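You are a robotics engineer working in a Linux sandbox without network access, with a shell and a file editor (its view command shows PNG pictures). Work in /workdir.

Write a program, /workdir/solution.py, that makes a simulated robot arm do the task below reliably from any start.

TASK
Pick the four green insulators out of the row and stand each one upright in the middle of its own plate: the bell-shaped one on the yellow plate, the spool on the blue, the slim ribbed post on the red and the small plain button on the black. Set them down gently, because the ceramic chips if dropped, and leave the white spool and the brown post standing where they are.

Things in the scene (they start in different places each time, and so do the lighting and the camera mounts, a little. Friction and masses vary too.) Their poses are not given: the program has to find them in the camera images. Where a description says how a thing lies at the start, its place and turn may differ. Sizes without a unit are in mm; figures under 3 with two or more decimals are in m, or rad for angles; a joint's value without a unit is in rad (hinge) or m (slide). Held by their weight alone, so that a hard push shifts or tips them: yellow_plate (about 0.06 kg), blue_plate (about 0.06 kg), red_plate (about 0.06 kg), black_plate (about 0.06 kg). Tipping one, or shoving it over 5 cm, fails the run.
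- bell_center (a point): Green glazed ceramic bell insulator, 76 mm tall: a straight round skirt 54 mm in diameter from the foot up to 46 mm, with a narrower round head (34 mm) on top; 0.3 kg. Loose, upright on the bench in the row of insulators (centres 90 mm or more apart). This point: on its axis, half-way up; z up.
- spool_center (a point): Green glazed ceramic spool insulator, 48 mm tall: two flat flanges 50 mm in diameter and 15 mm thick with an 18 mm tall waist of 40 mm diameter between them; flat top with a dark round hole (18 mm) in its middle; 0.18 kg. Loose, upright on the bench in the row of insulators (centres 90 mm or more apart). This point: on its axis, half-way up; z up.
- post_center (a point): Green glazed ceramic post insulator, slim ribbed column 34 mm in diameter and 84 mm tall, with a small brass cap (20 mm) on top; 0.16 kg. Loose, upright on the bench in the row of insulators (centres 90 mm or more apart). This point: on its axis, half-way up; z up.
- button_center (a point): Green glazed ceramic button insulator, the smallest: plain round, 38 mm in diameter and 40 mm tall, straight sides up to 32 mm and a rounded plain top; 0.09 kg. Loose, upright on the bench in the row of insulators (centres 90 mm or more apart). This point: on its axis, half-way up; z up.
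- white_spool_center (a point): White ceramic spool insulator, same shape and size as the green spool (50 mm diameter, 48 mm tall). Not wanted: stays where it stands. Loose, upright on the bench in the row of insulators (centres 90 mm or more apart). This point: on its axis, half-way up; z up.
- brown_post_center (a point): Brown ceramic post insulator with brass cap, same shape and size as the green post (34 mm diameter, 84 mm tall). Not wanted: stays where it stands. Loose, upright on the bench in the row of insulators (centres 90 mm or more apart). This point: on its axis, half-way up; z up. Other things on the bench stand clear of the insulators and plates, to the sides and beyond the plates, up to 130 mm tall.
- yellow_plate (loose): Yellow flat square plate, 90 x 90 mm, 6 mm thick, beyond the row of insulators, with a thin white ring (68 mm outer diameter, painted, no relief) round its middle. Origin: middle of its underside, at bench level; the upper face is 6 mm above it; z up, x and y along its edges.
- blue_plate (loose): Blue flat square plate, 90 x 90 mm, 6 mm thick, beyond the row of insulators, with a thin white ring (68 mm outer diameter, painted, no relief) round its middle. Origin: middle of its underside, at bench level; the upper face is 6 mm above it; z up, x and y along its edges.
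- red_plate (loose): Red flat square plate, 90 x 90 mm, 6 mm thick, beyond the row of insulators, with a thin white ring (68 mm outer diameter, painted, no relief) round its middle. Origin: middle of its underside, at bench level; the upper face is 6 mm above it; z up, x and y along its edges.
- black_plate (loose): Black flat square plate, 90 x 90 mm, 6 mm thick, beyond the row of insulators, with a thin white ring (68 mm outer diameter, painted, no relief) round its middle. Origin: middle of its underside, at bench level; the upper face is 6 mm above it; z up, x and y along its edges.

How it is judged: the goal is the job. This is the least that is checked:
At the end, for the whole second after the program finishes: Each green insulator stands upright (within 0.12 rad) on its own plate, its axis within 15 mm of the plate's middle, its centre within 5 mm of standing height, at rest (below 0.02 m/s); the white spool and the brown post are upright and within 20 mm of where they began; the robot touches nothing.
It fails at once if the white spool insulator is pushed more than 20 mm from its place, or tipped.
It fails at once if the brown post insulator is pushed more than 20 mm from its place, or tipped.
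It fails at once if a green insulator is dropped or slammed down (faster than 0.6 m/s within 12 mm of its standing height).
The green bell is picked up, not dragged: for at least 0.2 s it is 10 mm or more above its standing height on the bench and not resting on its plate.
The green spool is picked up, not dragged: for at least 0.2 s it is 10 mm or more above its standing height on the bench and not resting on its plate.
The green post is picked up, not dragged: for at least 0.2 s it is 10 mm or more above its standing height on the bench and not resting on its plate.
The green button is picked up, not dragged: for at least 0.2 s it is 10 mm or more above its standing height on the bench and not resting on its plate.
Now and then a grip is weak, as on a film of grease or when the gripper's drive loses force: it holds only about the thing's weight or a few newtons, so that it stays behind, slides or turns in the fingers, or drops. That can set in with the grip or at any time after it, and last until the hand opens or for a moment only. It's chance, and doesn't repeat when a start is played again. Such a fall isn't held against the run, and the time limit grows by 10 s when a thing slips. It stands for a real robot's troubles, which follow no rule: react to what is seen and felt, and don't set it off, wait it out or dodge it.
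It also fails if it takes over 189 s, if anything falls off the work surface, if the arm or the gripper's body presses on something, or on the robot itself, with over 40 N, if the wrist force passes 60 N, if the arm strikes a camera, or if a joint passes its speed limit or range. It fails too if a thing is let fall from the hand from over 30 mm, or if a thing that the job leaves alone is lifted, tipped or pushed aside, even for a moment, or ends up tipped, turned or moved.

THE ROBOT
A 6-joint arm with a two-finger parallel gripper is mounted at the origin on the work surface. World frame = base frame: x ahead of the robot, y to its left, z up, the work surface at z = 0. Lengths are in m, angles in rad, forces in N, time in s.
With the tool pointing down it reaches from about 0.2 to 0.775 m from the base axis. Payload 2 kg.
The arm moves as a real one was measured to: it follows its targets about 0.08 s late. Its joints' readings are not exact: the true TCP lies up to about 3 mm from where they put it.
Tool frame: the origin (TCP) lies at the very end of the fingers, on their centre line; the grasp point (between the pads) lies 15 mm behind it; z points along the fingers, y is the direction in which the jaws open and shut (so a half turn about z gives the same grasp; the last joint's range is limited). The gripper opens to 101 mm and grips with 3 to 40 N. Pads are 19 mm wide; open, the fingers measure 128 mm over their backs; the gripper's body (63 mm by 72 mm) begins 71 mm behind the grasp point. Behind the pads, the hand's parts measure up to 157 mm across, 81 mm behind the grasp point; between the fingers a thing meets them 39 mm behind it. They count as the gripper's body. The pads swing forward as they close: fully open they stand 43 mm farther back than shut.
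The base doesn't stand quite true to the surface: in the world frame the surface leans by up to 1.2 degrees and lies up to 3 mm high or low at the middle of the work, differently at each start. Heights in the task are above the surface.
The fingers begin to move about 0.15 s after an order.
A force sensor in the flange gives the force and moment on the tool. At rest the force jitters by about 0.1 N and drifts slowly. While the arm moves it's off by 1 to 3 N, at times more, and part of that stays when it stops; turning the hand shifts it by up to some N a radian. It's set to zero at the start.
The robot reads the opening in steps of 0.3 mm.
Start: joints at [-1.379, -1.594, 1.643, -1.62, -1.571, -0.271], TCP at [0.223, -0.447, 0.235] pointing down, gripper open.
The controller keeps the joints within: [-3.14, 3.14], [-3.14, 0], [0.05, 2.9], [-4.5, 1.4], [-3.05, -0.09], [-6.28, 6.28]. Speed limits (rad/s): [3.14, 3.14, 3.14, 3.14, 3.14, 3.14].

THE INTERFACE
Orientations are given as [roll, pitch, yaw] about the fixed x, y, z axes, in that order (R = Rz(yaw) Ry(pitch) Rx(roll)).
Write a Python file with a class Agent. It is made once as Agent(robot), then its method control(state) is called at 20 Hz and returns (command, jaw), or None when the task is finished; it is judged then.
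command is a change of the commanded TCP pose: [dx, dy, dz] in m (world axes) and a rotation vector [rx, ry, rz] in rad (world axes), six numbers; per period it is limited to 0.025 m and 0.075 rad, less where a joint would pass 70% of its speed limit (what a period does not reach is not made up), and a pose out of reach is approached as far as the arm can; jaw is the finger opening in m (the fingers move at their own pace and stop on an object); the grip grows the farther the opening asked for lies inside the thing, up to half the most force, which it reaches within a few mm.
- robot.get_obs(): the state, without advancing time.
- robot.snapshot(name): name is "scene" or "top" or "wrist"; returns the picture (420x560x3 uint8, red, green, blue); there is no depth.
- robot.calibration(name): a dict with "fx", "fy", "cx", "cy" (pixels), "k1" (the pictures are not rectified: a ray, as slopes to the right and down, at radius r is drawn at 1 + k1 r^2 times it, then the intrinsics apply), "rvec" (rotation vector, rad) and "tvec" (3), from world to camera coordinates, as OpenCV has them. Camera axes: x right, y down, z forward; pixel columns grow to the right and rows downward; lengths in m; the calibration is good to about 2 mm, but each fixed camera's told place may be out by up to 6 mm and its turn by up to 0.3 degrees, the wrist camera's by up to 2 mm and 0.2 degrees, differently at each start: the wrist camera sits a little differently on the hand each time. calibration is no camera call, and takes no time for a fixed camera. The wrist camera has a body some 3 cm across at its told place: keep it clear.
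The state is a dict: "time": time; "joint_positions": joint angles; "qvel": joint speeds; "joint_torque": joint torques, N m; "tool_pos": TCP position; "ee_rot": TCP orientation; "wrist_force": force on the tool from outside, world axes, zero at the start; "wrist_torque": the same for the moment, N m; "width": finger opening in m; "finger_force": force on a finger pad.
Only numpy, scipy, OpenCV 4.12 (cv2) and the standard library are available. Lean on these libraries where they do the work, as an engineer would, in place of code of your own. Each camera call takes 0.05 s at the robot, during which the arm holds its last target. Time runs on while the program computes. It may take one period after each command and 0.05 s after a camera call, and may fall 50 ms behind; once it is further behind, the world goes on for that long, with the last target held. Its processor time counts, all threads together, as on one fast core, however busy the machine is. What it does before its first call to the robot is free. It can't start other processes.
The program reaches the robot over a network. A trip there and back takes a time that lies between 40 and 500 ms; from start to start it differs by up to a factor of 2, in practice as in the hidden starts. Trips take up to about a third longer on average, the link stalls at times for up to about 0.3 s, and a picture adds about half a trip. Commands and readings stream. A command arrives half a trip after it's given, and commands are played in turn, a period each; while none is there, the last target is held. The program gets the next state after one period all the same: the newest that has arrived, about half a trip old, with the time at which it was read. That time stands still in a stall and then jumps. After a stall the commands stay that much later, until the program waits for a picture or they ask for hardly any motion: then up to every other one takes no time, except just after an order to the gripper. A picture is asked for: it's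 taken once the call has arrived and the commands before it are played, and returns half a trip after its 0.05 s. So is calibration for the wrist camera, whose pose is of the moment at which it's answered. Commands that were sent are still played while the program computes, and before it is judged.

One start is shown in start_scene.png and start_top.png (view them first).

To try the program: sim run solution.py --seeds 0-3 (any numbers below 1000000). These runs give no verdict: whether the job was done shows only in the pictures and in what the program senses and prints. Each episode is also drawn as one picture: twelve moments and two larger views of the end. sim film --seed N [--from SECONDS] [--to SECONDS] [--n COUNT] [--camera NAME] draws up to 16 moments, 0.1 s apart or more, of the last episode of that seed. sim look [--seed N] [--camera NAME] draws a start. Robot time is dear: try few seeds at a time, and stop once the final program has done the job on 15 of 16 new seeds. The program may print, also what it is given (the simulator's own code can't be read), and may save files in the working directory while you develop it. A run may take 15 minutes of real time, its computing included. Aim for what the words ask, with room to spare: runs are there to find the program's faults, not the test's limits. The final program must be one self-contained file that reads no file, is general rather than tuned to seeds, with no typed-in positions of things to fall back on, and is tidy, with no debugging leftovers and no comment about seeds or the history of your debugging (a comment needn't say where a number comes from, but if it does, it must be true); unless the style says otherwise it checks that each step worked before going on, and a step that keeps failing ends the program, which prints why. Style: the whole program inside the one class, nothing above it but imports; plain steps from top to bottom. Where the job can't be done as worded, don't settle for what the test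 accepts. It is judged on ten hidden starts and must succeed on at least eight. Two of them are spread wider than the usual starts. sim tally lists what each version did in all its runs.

View /workdir/start_scene.png

View /workdir/start_top.png

```bash
cd /workdir; ls -la; sim --help; nproc; python3 -c "import cv2,scipy,numpy;print(cv2.__version__,scipy.__version__,numpy.__version__)"
```

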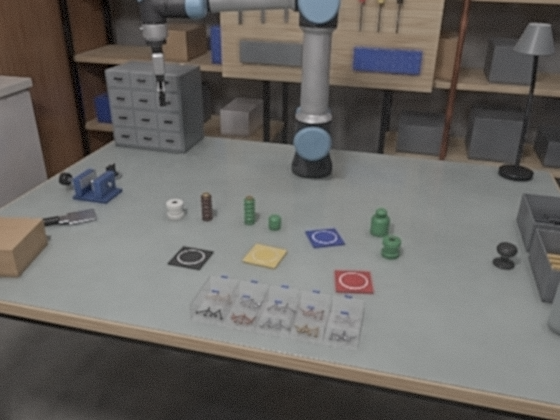

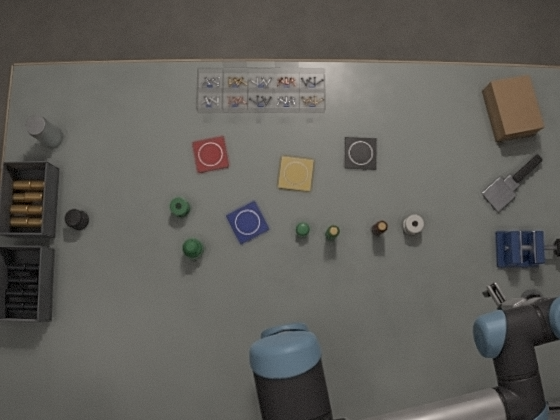

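```text
total 624
drwxr-xr-x  3 agent agent   4096 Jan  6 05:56 .
drwxr-xr-x 23 root  root    4096 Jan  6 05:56 ..
drwxr-xr-x  2 agent agent   4096 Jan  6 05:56 pics
-rw-r--r--  1 agent agent 322742 Jan  1  1970 start_scene.png
-rw-r--r--  1 agent agent 301154 Jan  1  1970 start_top.png
usage: sim [-h] {run,look,film,tally} ...

positional arguments:
  {run,look,film,tally}

options:
  -h, --help            show this help message and exit
4
4.12.0 1.16.1 2.3.5
```

```bash
cd /workdir; sim run --help; sim look --help; sim film --help; sim tally; ls pics; for s in 1 2 3 4 5 6; do sim look --seed $s --camera top; done; sim look --seed 1 --camera wrist; ls pics
```

```text
usage: sim run [-h] [--seeds SEEDS] [--film] program

positional arguments:
  program

options:
  -h, --help     show this help message and exit
  --seeds SEEDS
  --film
usage: sim look [-h] [--seed SEED] [--camera CAMERA]

options:
  -h, --help       show this help message and exit
  --seed SEED
  --camera CAMERA
usage: sim film [-h] [--seed SEED] [--from START] [--to STOP] [--n N]
                [--camera CAMERA]

options:
  -h, --help       show this help message and exit
  --seed SEED
  --from START
  --to STOP
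  --n N
  --camera CAMERA
no runs yet
picture: /workdir/pics/look_1.png
picture: /workdir/pics/look_2.png
picture: /workdir/pics/look_3.png
picture: /workdir/pics/look_4.png
picture: /workdir/pics/look_5.png
picture: /workdir/pics/look_6.png
picture: /workdir/pics/look_7.png
look_1.png
look_2.png
look_3.png
look_4.png
look_5.png
look_6.png
look_7.png
```

```bash
cd /workdir; python3 -c "
import cv2,numpy as np
im=[cv2.imread(f'pics/look_{i}.png') for i in range(1,8)]
print([i.shape for i in im])
cv2.imwrite('m.png',np.vstack([np.hstack(im[0:3]),np.hstack(im[3:6])]))"
```

View /workdir/m.png

View /workdir/pics/look_7.png

```text
[(420, 560, 3), (420, 560, 3), (420, 560, 3), (420, 560, 3), (420, 560, 3), (420, 560, 3), (420, 560, 3)]
```

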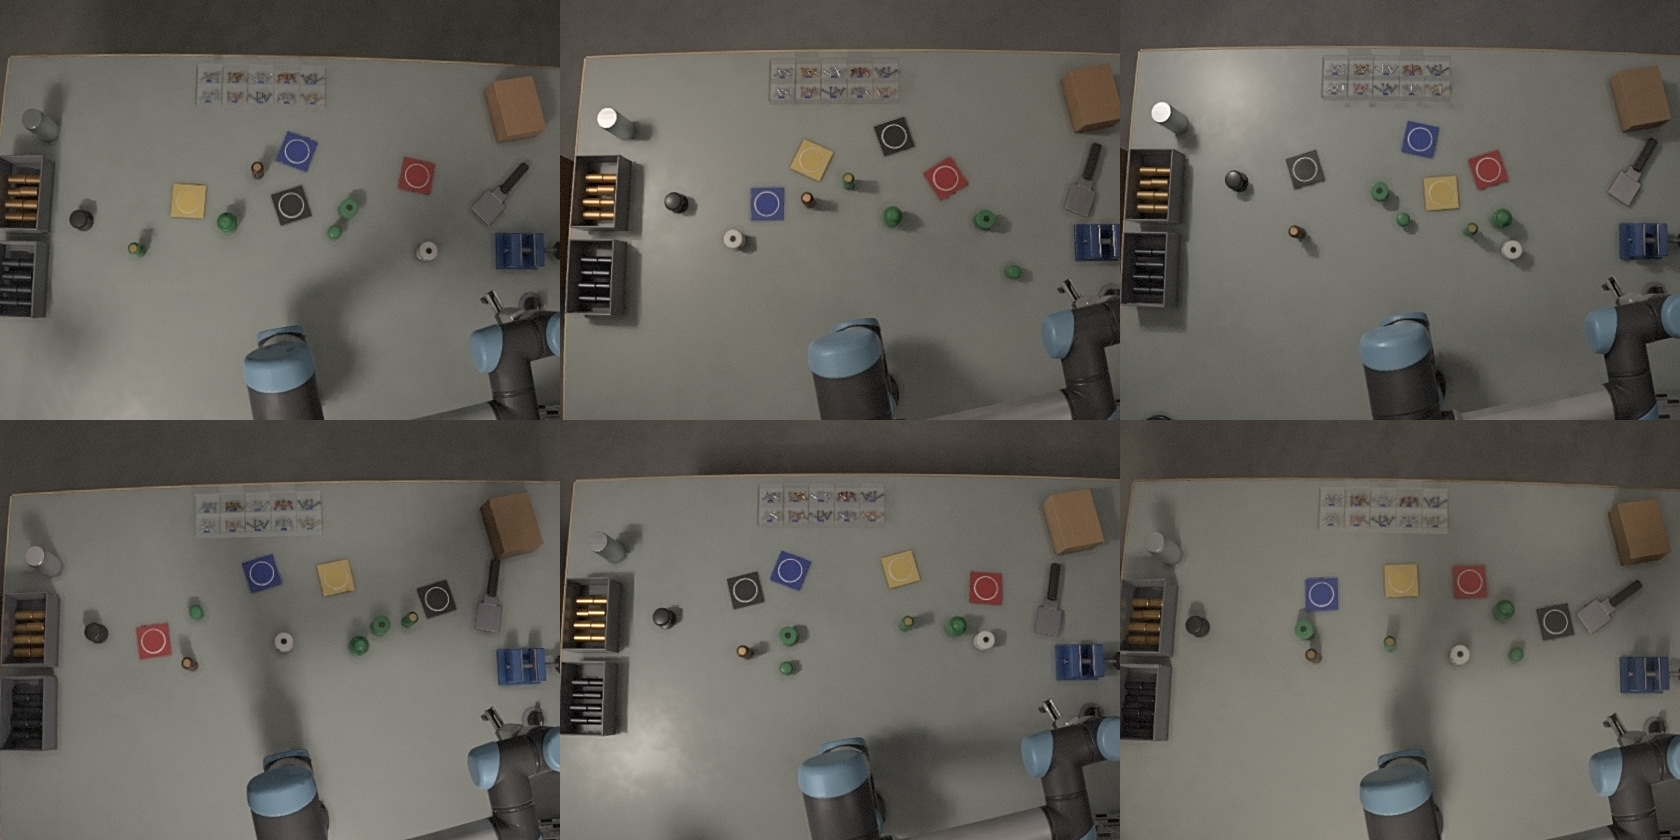

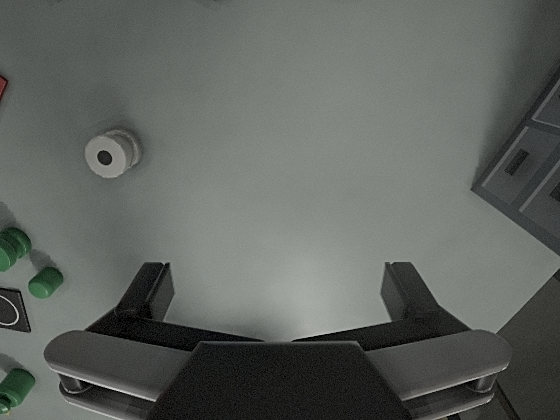

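```bash
cd /workdir; mkdir -p data; cat > probe.py <<'E'
import numpy as np, cv2, pickle, time
from scipy.spatial.transform import Rotation as Rot
class Agent:
    def __init__(s, robot):
        s.r=robot; s.log=[]; s.shots=[]; s.g=s.main(); s.jaw=0.101
    def control(s,st):
        s.st=st; s.log.append(dict(st,jaw=s.jaw,cmd=getattr(s,'p',np.zeros(3)).copy()))
        try: return next(s.g), s.jaw
        except StopIteration:
            pickle.dump((s.log,s.shots),open('data/probe.pkl','wb')); return None
    def shot(s,n):
        t=s.r.get_obs()['time']
        im=s.r.snapshot(n); t1=s.r.get_obs()['time']; c=s.r.calibration(n); o=s.r.get_obs(); s.shots.append((n,im,c,o)); print(n,t,t1,o['time'])
    def wait(s,n):
        for i in range(n): yield np.zeros(6)
    def move(s,p,R,T):
        n=int(T*20); d=np.r_[np.array(p)-s.p,(R*s.R.inv()).as_rotvec()]
        u=np.linspace(0,1,n+1); u=u*u*(3-2*u)
        p0=s.p.copy()
        for k,a in zip(u[1:],np.diff(u)):
            s.p=p0+d[:3]*k
            yield d*a
        s.R=R
    def main(s):
        print(s.st)
        s.p=np.array(s.st['tool_pos']); s.R=Rot.from_euler('xyz',s.st['ee_rot'])
        for n in('top','scene','wrist'): s.shot(n); print(s.shots[-1][2])
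        R=s.R
        yield from s.move([.38,-.25,.25],R,2)
        yield from s.wait(12); s.shot('wrist')
        R=Rot.from_euler('xyz',[np.pi,0,np.pi/2])
        R2=Rot.from_euler('xyz',[np.pi,0,-np.pi/2])
        print((R*s.R.inv()).magnitude(),(R2*s.R.inv()).magnitude())
        R=Rot.from_euler('xyz',[np.pi,0,0]) if (Rot.from_euler('xyz',[np.pi,0,0])*s.R.inv()).magnitude()<1.6 else Rot.from_euler('xyz',[np.pi,0,np.pi])
        for p in([.45,-.15,.2],[.45,.1,.2],[.42,.25,.14]):
            yield from s.move(p,R,1.8)
            yield from s.wait(12); s.shot('wrist')
        for j in(.08,.06,.04,0):
            s.jaw=j
            yield from s.wait(16); s.shot('wrist')
        s.shot('scene'); s.shot('top')
E
sim run probe.py --seeds 1
```

```text
seed 1: ran (24.27 s)
  peaks (forces smoothed over 0.04 s; joint_speed as a share of its limit): {'wrist_N': 0.5, 'joint_speed': 0.22}
  printed:
    {'time': 0.0, 'joint_positions': array([-1.379304, -1.5939  ,  1.6434  , -1.6203  , -1.5708  , -0.271296]), 'qvel': array([-0.00015469,  0.00023565, -0.00107173,  0.00022467,  0.00194565,
            0.00136551]), 'joint_torque': array([  0.37621835, -21.51048113, -22.48168393,  -2.43779387,
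             0.07030345,   0.04005845]), 'tool_pos': array([ 0.22322915, -0.44739478,  0.23499387]), 'ee_rot': array([ 3.14158813e+00, -2.55450898e-06, -1.10800800e+00]), 'wrist_force': array([0., 0., 0.]), 'wrist_torque': array([0.0131508 , 0.00876669, 0.00495536]), 'finger_force': 0.0, 'width': 0.10082}
    top 0.0 0.35 0.35
    {'fx': 567.6462573162736, 'fy': 567.6462573162736, 'cx': 289.35873329373385, 'cy': 210.1077605260925, 'k1': -0.1465994038166718, 'rvec': array([ 2.183634  , -2.1493822 ,  0.15508402]), 'tvec': array([0.01500121, 0.49766257, 1.48353778])}
    scene 0.35 0.8833 0.8833
    {'fx': 521.2580150802546, 'fy': 521.2580150802546, 'cx': 286.0766286014257, 'cy': 211.09683466746478, 'k1': -0.002980945123058507, 'rvec': array([ 1.40220793,  1.76565169, -1.08223869]), 'tvec': array([ 0.09797008, -0.20052124,  1.89831303])}
    wrist 0.8833 1.4 1.725
    {'fx': 331.2867248271142, 'fy': 331.2867248271142, 'cx': 276.02308280408914, 'cy': 208.0199848695379, 'k1': -0.07686414299025404, 'rvec': array([-0.68208115,  2.89716022,  0.63555533]), 'tvec': array([0.00272348, 0.37058809, 0.62062165])}
    wrist 4.3667 4.9167 5.25
    2.6788043268032333 0.46278832681678145
    wrist 7.65 8.2 8.5167
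    wrist 10.9 11.4667 11.7833
    wrist 14.175 14.75 15.0833
    wrist 15.8667 16.4083 16.7417
    wrist 17.55 18.0917 18.4333
    wrist 19.2333 19.7833 20.1167
    wrist 20.9083 21.4667 21.7833
    scene 21.7833 22.2917 22.2917
    top 22.2917 22.8083 22.8083
seed 1 drawn, picture: /workdir/pics/film_1_1.png
1 run
```

```bash
cd /workdir; cat > a.py <<'E'
import pickle,numpy as np,cv2
from scipy.spatial.transform import Rotation as Rot
np.set_printoptions(precision=4,suppress=True,linewidth=160)
log,shots=pickle.load(open('data/probe.pkl','rb'))
W=[]
for n,im,c,o in shots:
    R=Rot.from_rotvec(c['rvec']).as_matrix(); C=-R.T@c['tvec']
    if n=='wrist':
        Rt=Rot.from_euler('xyz',o['ee_rot']).as_matrix()
        print(o['tool_pos'],o['ee_rot'],o['width'],Rt.T@(C-o['tool_pos']),Rot.from_matrix(Rt.T@R.T).as_euler('xyz',degrees=True), o['joint_positions'])
        W.append(im[...,::-1])
    else: print(n,C)
cv2.imwrite('m.png',np.vstack([np.hstack(W[0:3]),np.hstack(W[3:6]),np.hstack(W[6:9])]))
for l in log[::3]: print(round(l['time'],3),l['cmd'],l['tool_pos'],l['wrist_force'],l['jaw'],l['width'],round(l['finger_force'],2))
E
python3 a.py
```

View /workdir/m.png

View /workdir/pics/film_1_1.png

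```text
top [0.3105 0.0506 1.5329]
scene [1.745  0.3329 0.7054]
[ 0.2232 -0.4474  0.235 ] [ 3.1416 -0.     -1.108 ] 0.10082 [ 0.0963 -0.0024 -0.1735] [-24.7447  -0.0071  90.0214] [-1.3793 -1.5939  1.6434 -1.6203 -1.5708 -0.2713]
[ 0.38 -0.25  0.25] [ 3.1416  0.     -1.108 ] 0.10082 [ 0.0963 -0.0024 -0.1735] [-24.7441  -0.0071  90.0214] [-0.8809 -1.7061  1.7077 -1.5724 -1.5708  0.2271]
[ 0.45 -0.15  0.2 ] [ 3.1416 -0.     -0.    ] 0.10082 [ 0.0963 -0.0024 -0.1735] [-24.7447  -0.0074  90.0214] [-0.6081 -1.6494  1.7855 -1.7069 -1.5708 -0.6081]
[0.45 0.1  0.2 ] [ 3.1416 -0.      0.    ] 0.10082 [ 0.0963 -0.0024 -0.1735] [-24.7449  -0.0073  90.0221] [-0.0763 -1.6828  1.8154 -1.7034 -1.5708 -0.0763]
[0.42 0.25 0.14] [ 3.1416 -0.      0.    ] 0.10082 [ 0.0963 -0.0024 -0.1735] [-24.745   -0.0072  90.0221] [ 0.2592 -1.5822  1.8786 -1.8672 -1.5708  0.2592]
[0.42 0.25 0.14] [-3.1416  0.      0.    ] 0.080088 [ 0.0963 -0.0024 -0.1735] [-24.7441  -0.0067  90.0221] [ 0.2592 -1.5822  1.8786 -1.8671 -1.5708  0.2592]
[0.42 0.25 0.14] [3.1416 0.     0.    ] 0.059924000000000005 [ 0.0963 -0.0024 -0.1735] [-24.7443  -0.0074  90.0221] [ 0.2592 -1.5822  1.8786 -1.8671 -1.5708  0.2592]
[0.42 0.25 0.14] [ 3.1416 -0.     -0.    ] 0.040044 [ 0.0963 -0.0024 -0.1735] [-24.745   -0.0072  90.0214] [ 0.2592 -1.5822  1.8786 -1.8672 -1.5708  0.2592]
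[0.42 0.25 0.14] [3.1416 0.     0.    ] -0.0 [ 0.0963 -0.0024 -0.1735] [-24.7443  -0.0074  90.0221] [ 0.2592 -1.5822  1.8786 -1.8671 -1.5708  0.2592]
scene [1.745  0.3329 0.7054]
top [0.3105 0.0506 1.5329]
0.0 [0. 0. 0.] [ 0.2232 -0.4474  0.235 ] [0. 0. 0.] 0.101 0.10082 0.0
1.908 [ 0.2257 -0.4442  0.2352] [ 0.2232 -0.4474  0.235 ] [ 0.1562 -0.0043  0.1608] 0.101 0.10082 0.0
2.067 [ 0.2328 -0.4354  0.2359] [ 0.2232 -0.4474  0.235 ] [-0.2809  0.1614  0.0814] 0.101 0.10082 0.0
2.217 [ 0.2435 -0.4219  0.2369] [ 0.2239 -0.4466  0.235 ] [ 0.0758 -0.4448 -0.2719] 0.101 0.10082 0.0
2.367 [ 0.2571 -0.4048  0.2382] [ 0.2279 -0.4415  0.2354] [ 0.1205 -0.212  -0.1253] 0.101 0.10082 0.0
2.508 [ 0.2728 -0.3849  0.2397] [ 0.2346 -0.4331  0.236 ] [-0.9131  0.4293  0.0153] 0.101 0.10082 0.0
2.658 [ 0.2899 -0.3635  0.2414] [ 0.2457 -0.4192  0.2371] [-0.1716 -0.4488  0.6288] 0.101 0.10082 0.0
2.817 [ 0.3075 -0.3413  0.2431] [ 0.2605 -0.4005  0.2385] [-0.7023 -0.6035  0.7779] 0.101 0.10082 0.0
2.958 [ 0.3248 -0.3195  0.2447] [ 0.2757 -0.3814  0.24  ] [-1.2212 -0.6347  0.1791] 0.101 0.10082 0.0
3.108 [ 0.3411 -0.299   0.2463] [ 0.2929 -0.3599  0.2417] [ 0.403  -0.7997 -0.437 ] 0.101 0.10082 0.0
3.267 [ 0.3555 -0.2808  0.2477] [ 0.3114 -0.3365  0.2434] [-0.2625  0.1763 -0.4066] 0.101 0.10082 0.0
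3.417 [ 0.3673 -0.266   0.2488] [ 0.3286 -0.3149  0.2451] [1.0051 0.5111 0.5902] 0.101 0.10082 0.0
3.542 [ 0.3756 -0.2555  0.2496] [ 0.3419 -0.2981  0.2464] [-1.0727 -0.1316 -1.1698] 0.101 0.10082 0.0
3.708 [ 0.3797 -0.2504  0.25  ] [ 0.3576 -0.2783  0.2479] [ 0.2843  0.3649 -0.5117] 0.101 0.10082 0.0
3.858 [ 0.38 -0.25  0.25] [ 0.3688 -0.2641  0.249 ] [-0.1482  0.2398 -0.2029] 0.101 0.10082 0.0
4.017 [ 0.38 -0.25  0.25] [ 0.3768 -0.2541  0.2497] [-0.2337  0.5203 -0.3767] 0.101 0.10082 0.0
4.15 [ 0.38 -0.25  0.25] [ 0.3797 -0.2504  0.25  ] [ 0.3778  0.1813 -0.0504] 0.101 0.10082 0.0
4.317 [ 0.38 -0.25  0.25] [ 0.38 -0.25  0.25] [-0.0237 -0.1274 -0.1131] 0.101 0.10082 0.0
5.333 [ 0.3806 -0.2491  0.2496] [ 0.38 -0.25  0.25] [-0.3127  0.1675 -0.4345] 0.101 0.10082 0.0
5.5 [ 0.3837 -0.2447  0.2474] [ 0.38 -0.25  0.25] [-0.1325 -0.1909 -0.248 ] 0.101 0.10082 0.0
5.65 [ 0.3888 -0.2374  0.2437] [ 0.3801 -0.2499  0.2499] [-0.4101 -0.1926 -0.5495] 0.101 0.10082 0.0
5.792 [ 0.3956 -0.2277  0.2388] [ 0.3815 -0.2479  0.249 ] [-0.0862 -0.1161 -0.1663] 0.101 0.10082 0.0
5.95 [ 0.4035 -0.2164  0.2332] [ 0.385  -0.2429  0.2464] [-0.8008  0.2335 -0.3631] 0.101 0.10082 0.0
6.092 [ 0.4121 -0.2042  0.2271] [ 0.3903 -0.2354  0.2427] [0.495  0.8318 0.0953] 0.101 0.10082 0.0
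6.242 [ 0.4208 -0.1917  0.2209] [ 0.3973 -0.2253  0.2376] [0.4358 1.3226 1.0103] 0.101 0.10082 0.0
6.383 [ 0.4292 -0.1797  0.2149] [ 0.405  -0.2144  0.2322] [0.3466 1.3506 0.1274] 0.101 0.10082 0.0
6.533 [ 0.4368 -0.1689  0.2094] [ 0.4136 -0.2021  0.2261] [ 1.3555  2.0364 -0.044 ] 0.101 0.10082 0.0
6.675 [ 0.4431 -0.1599  0.2049] [ 0.4218 -0.1904  0.2202] [0.7633 1.3547 0.124 ] 0.101 0.10082 0.0
6.85 [ 0.4476 -0.1534  0.2017] [ 0.4314 -0.1766  0.2133] [ 1.3952  3.3614 -0.5208] 0.101 0.10082 0.0
6.992 [ 0.4498 -0.1502  0.2001] [ 0.4383 -0.1668  0.2084] [ 1.7471  3.1016 -0.0586] 0.101 0.10082 0.0
7.142 [ 0.45 -0.15  0.2 ] [ 0.4439 -0.1587  0.2044] [1.4216 4.2952 0.2998] 0.101 0.10082 0.0
7.3 [ 0.45 -0.15  0.2 ] [ 0.4482 -0.1525  0.2013] [ 1.3229  3.2998 -0.5354] 0.101 0.10082 0.0
7.45 [ 0.45 -0.15  0.2 ] [ 0.4499 -0.1501  0.2001] [1.3567 4.092  0.1096] 0.101 0.10082 0.0
7.592 [ 0.45 -0.15  0.2 ] [ 0.45 -0.15  0.2 ] [0.9537 3.9307 0.1191] 0.101 0.10082 0.0
8.617 [ 0.45   -0.1478  0.2   ] [ 0.45 -0.15  0.2 ] [0.9823 3.9639 0.2803] 0.101 0.10082 0.0
8.758 [ 0.45   -0.1369  0.2   ] [ 0.45 -0.15  0.2 ] [1.0985 4.0771 0.437 ] 0.101 0.10082 0.0
8.908 [ 0.45   -0.1184  0.2   ] [ 0.45 -0.15  0.2 ] [ 0.9691  3.7397 -0.0041] 0.101 0.10082 0.0
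9.067 [ 0.45   -0.0942  0.2   ] [ 0.45   -0.1462  0.2   ] [ 1.7414  3.2674 -0.0189] 0.101 0.10082 0.0
9.217 [ 0.45  -0.066  0.2  ] [ 0.45  -0.134  0.2  ] [1.8634 3.5751 0.5072] 0.101 0.10082 0.0
9.35 [ 0.45   -0.0354  0.2   ] [ 0.45   -0.1171  0.2   ] [1.2603 2.9463 0.1551] 0.101 0.10082 0.0
9.525 [ 0.45   -0.0043  0.2   ] [ 0.4501 -0.0882  0.2   ] [ 0.9597  3.8134 -0.4555] 0.101 0.10082 0.0
9.667 [0.45   0.0257 0.2   ] [ 0.4501 -0.061   0.2   ] [ 2.2348  3.3293 -0.1711] 0.101 0.10082 0.0
9.825 [0.45   0.0528 0.2   ] [ 0.4501 -0.0285  0.2   ] [2.571  3.9898 0.6371] 0.101 0.10082 0.0
9.975 [0.45   0.0753 0.2   ] [0.4501 0.0025 0.2   ] [ 1.1918  4.1028 -0.3478] 0.101 0.10082 0.0
10.117 [0.45   0.0914 0.2   ] [0.4501 0.0304 0.2   ] [1.9778 3.7181 0.6037] 0.101 0.10082 0.0
10.258 [0.45   0.0994 0.2   ] [0.4501 0.0554 0.2   ] [2.4431 3.7135 1.2471] 0.101 0.10082 0.0
10.425 [0.45 0.1  0.2 ] [0.45   0.0792 0.2   ] [1.6643 4.235  0.5512] 0.101 0.10082 0.0
10.575 [0.45 0.1  0.2 ] [0.45   0.0936 0.2   ] [ 1.7678  4.1915 -0.4907] 0.101 0.10082 0.0
10.725 [0.45 0.1  0.2 ] [0.45   0.0996 0.2   ] [ 1.7656  3.7998 -0.2746] 0.101 0.10082 0.0
10.875 [0.45 0.1  0.2 ] [0.45 0.1  0.2 ] [1.961  3.7199 0.029 ] 0.101 0.10082 0.0
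11.867 [0.4497 0.1013 0.1995] [0.45 0.1  0.2 ] [ 2.0284  3.6797 -0.0373] 0.101 0.10082 0.0
12.025 [0.4484 0.1079 0.1968] [0.45 0.1  0.2 ] [ 2.0964  3.4979 -0.0222] 0.101 0.10082 0.0
12.15 [0.4462 0.1189 0.1924] [0.45 0.1  0.2 ] [ 1.9902  3.5618 -0.1041] 0.101 0.10082 0.0
12.333 [0.4433 0.1335 0.1866] [0.4493 0.1035 0.1986] [2.2835 2.8698 0.3443] 0.101 0.10082 0.0
12.483 [0.4399 0.1504 0.1798] [0.4477 0.1118 0.1953] [1.127  4.8065 0.2953] 0.101 0.10082 0.0
12.625 [0.4362 0.1688 0.1725] [0.4457 0.122  0.1912] [1.8805 3.7746 0.3887] 0.101 0.10082 0.0
12.767 [0.4325 0.1874 0.165 ] [0.4428 0.1362 0.1855] [1.0569 3.0642 0.8281] 0.101 0.10082 0.0
12.925 [0.4289 0.2054 0.1578] [0.4392 0.1544 0.1782] [2.5364 3.851  1.1389] 0.101 0.10082 0.0
13.067 [0.4257 0.2217 0.1513] [0.4357 0.1719 0.1713] [1.7734 3.897  0.3722] 0.101 0.10082 0.0
13.217 [0.423  0.2352 0.1459] [0.4319 0.1905 0.1638] [2.8641 3.4844 1.0336] 0.101 0.10082 0.0
13.383 [0.421  0.2449 0.1421] [0.428  0.2101 0.156 ] [ 1.5861  4.3917 -0.1643] 0.101 0.10082 0.0
13.533 [0.4201 0.2497 0.1401] [0.4249 0.2256 0.1497] [ 1.5472  3.9101 -0.2141] 0.101 0.10082 0.0
13.675 [0.42 0.25 0.14] [0.4225 0.2375 0.145 ] [1.9104 3.7587 0.1545] 0.101 0.10082 0.0
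13.825 [0.42 0.25 0.14] [0.4207 0.2462 0.1415] [ 2.3076  4.2366 -0.8355] 0.101 0.10082 0.0
13.983 [0.42 0.25 0.14] [0.42   0.2498 0.14  ] [1.639  4.2548 0.2937] 0.101 0.10082 0.0
14.133 [0.42 0.25 0.14] [0.42 0.25 0.14] [1.5246 4.0607 0.0289] 0.101 0.10082 0.0
15.192 [0.42 0.25 0.14] [0.42 0.25 0.14] [1.6258 3.8893 0.0789] 0.08 0.10082 0.0
15.342 [0.42 0.25 0.14] [0.42 0.25 0.14] [ 1.898   4.0043 -0.0484] 0.08 0.10082 0.0
15.492 [0.42 0.25 0.14] [0.42 0.25 0.14] [1.8171 3.9178 0.0615] 0.08 0.10082 0.0
15.617 [0.42 0.25 0.14] [0.42 0.25 0.14] [1.7895 3.8034 0.0804] 0.08 0.097128 0.0
15.792 [0.42 0.25 0.14] [0.42 0.25 0.14] [ 1.7982  3.7685 -0.201 ] 0.08 0.080656 0.0
16.808 [0.42 0.25 0.14] [0.42 0.25 0.14] [1.4762 4.0027 0.1461] 0.06 0.080088 0.0
16.958 [0.42 0.25 0.14] [0.42 0.25 0.14] [ 1.6621  3.668  -0.0487] 0.06 0.080088 0.0
17.083 [0.42 0.25 0.14] [0.42 0.25 0.14] [1.4478 3.6704 0.2055] 0.06 0.080088 0.0
17.258 [0.42 0.25 0.14] [0.42 0.25 0.14] [ 1.4458  3.6419 -0.3423] 0.06 0.074976 0.0
17.4 [0.42 0.25 0.14] [0.42 0.25 0.14] [1.4919 3.748  0.2158] 0.06 0.060208000000000005 0.0
17.55 [0.42 0.25 0.14] [0.42 0.25 0.14] [1.4799 3.7132 0.096 ] 0.06 0.059924000000000005 0.0
18.575 [0.42 0.25 0.14] [0.42 0.25 0.14] [1.6414 3.9936 0.059 ] 0.04 0.059924000000000005 0.0
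18.733 [0.42 0.25 0.14] [0.42 0.25 0.14] [1.699  3.5676 0.0673] 0.04 0.059924000000000005 0.0
18.883 [0.42 0.25 0.14] [0.42 0.25 0.14] [1.5775 3.7926 0.0658] 0.04 0.059924000000000005 0.0
19.042 [0.42 0.25 0.14] [0.42 0.25 0.14] [ 1.6851  3.5777 -0.1572] 0.04 0.042316 0.0
19.183 [0.42 0.25 0.14] [0.42 0.25 0.14] [1.3977 3.5326 0.2051] 0.04 0.040044 0.0
20.217 [0.42 0.25 0.14] [0.42 0.25 0.14] [1.4987 3.8235 0.1666] 0 0.040044 0.0
20.342 [0.42 0.25 0.14] [0.42 0.25 0.14] [1.5555 3.7841 0.2028] 0 0.040044 0.0
20.5 [0.42 0.25 0.14] [0.42 0.25 0.14] [1.5343 3.6833 0.1266] 0 0.040044 0.0
20.65 [0.42 0.25 0.14] [0.42 0.25 0.14] [ 1.5925  3.6021 -0.1341] 0 0.031808 0.0
20.808 [0.42 0.25 0.14] [0.42 0.25 0.14] [1.5943 3.431  0.2523] 0 0.011644000000000002 0.0
```

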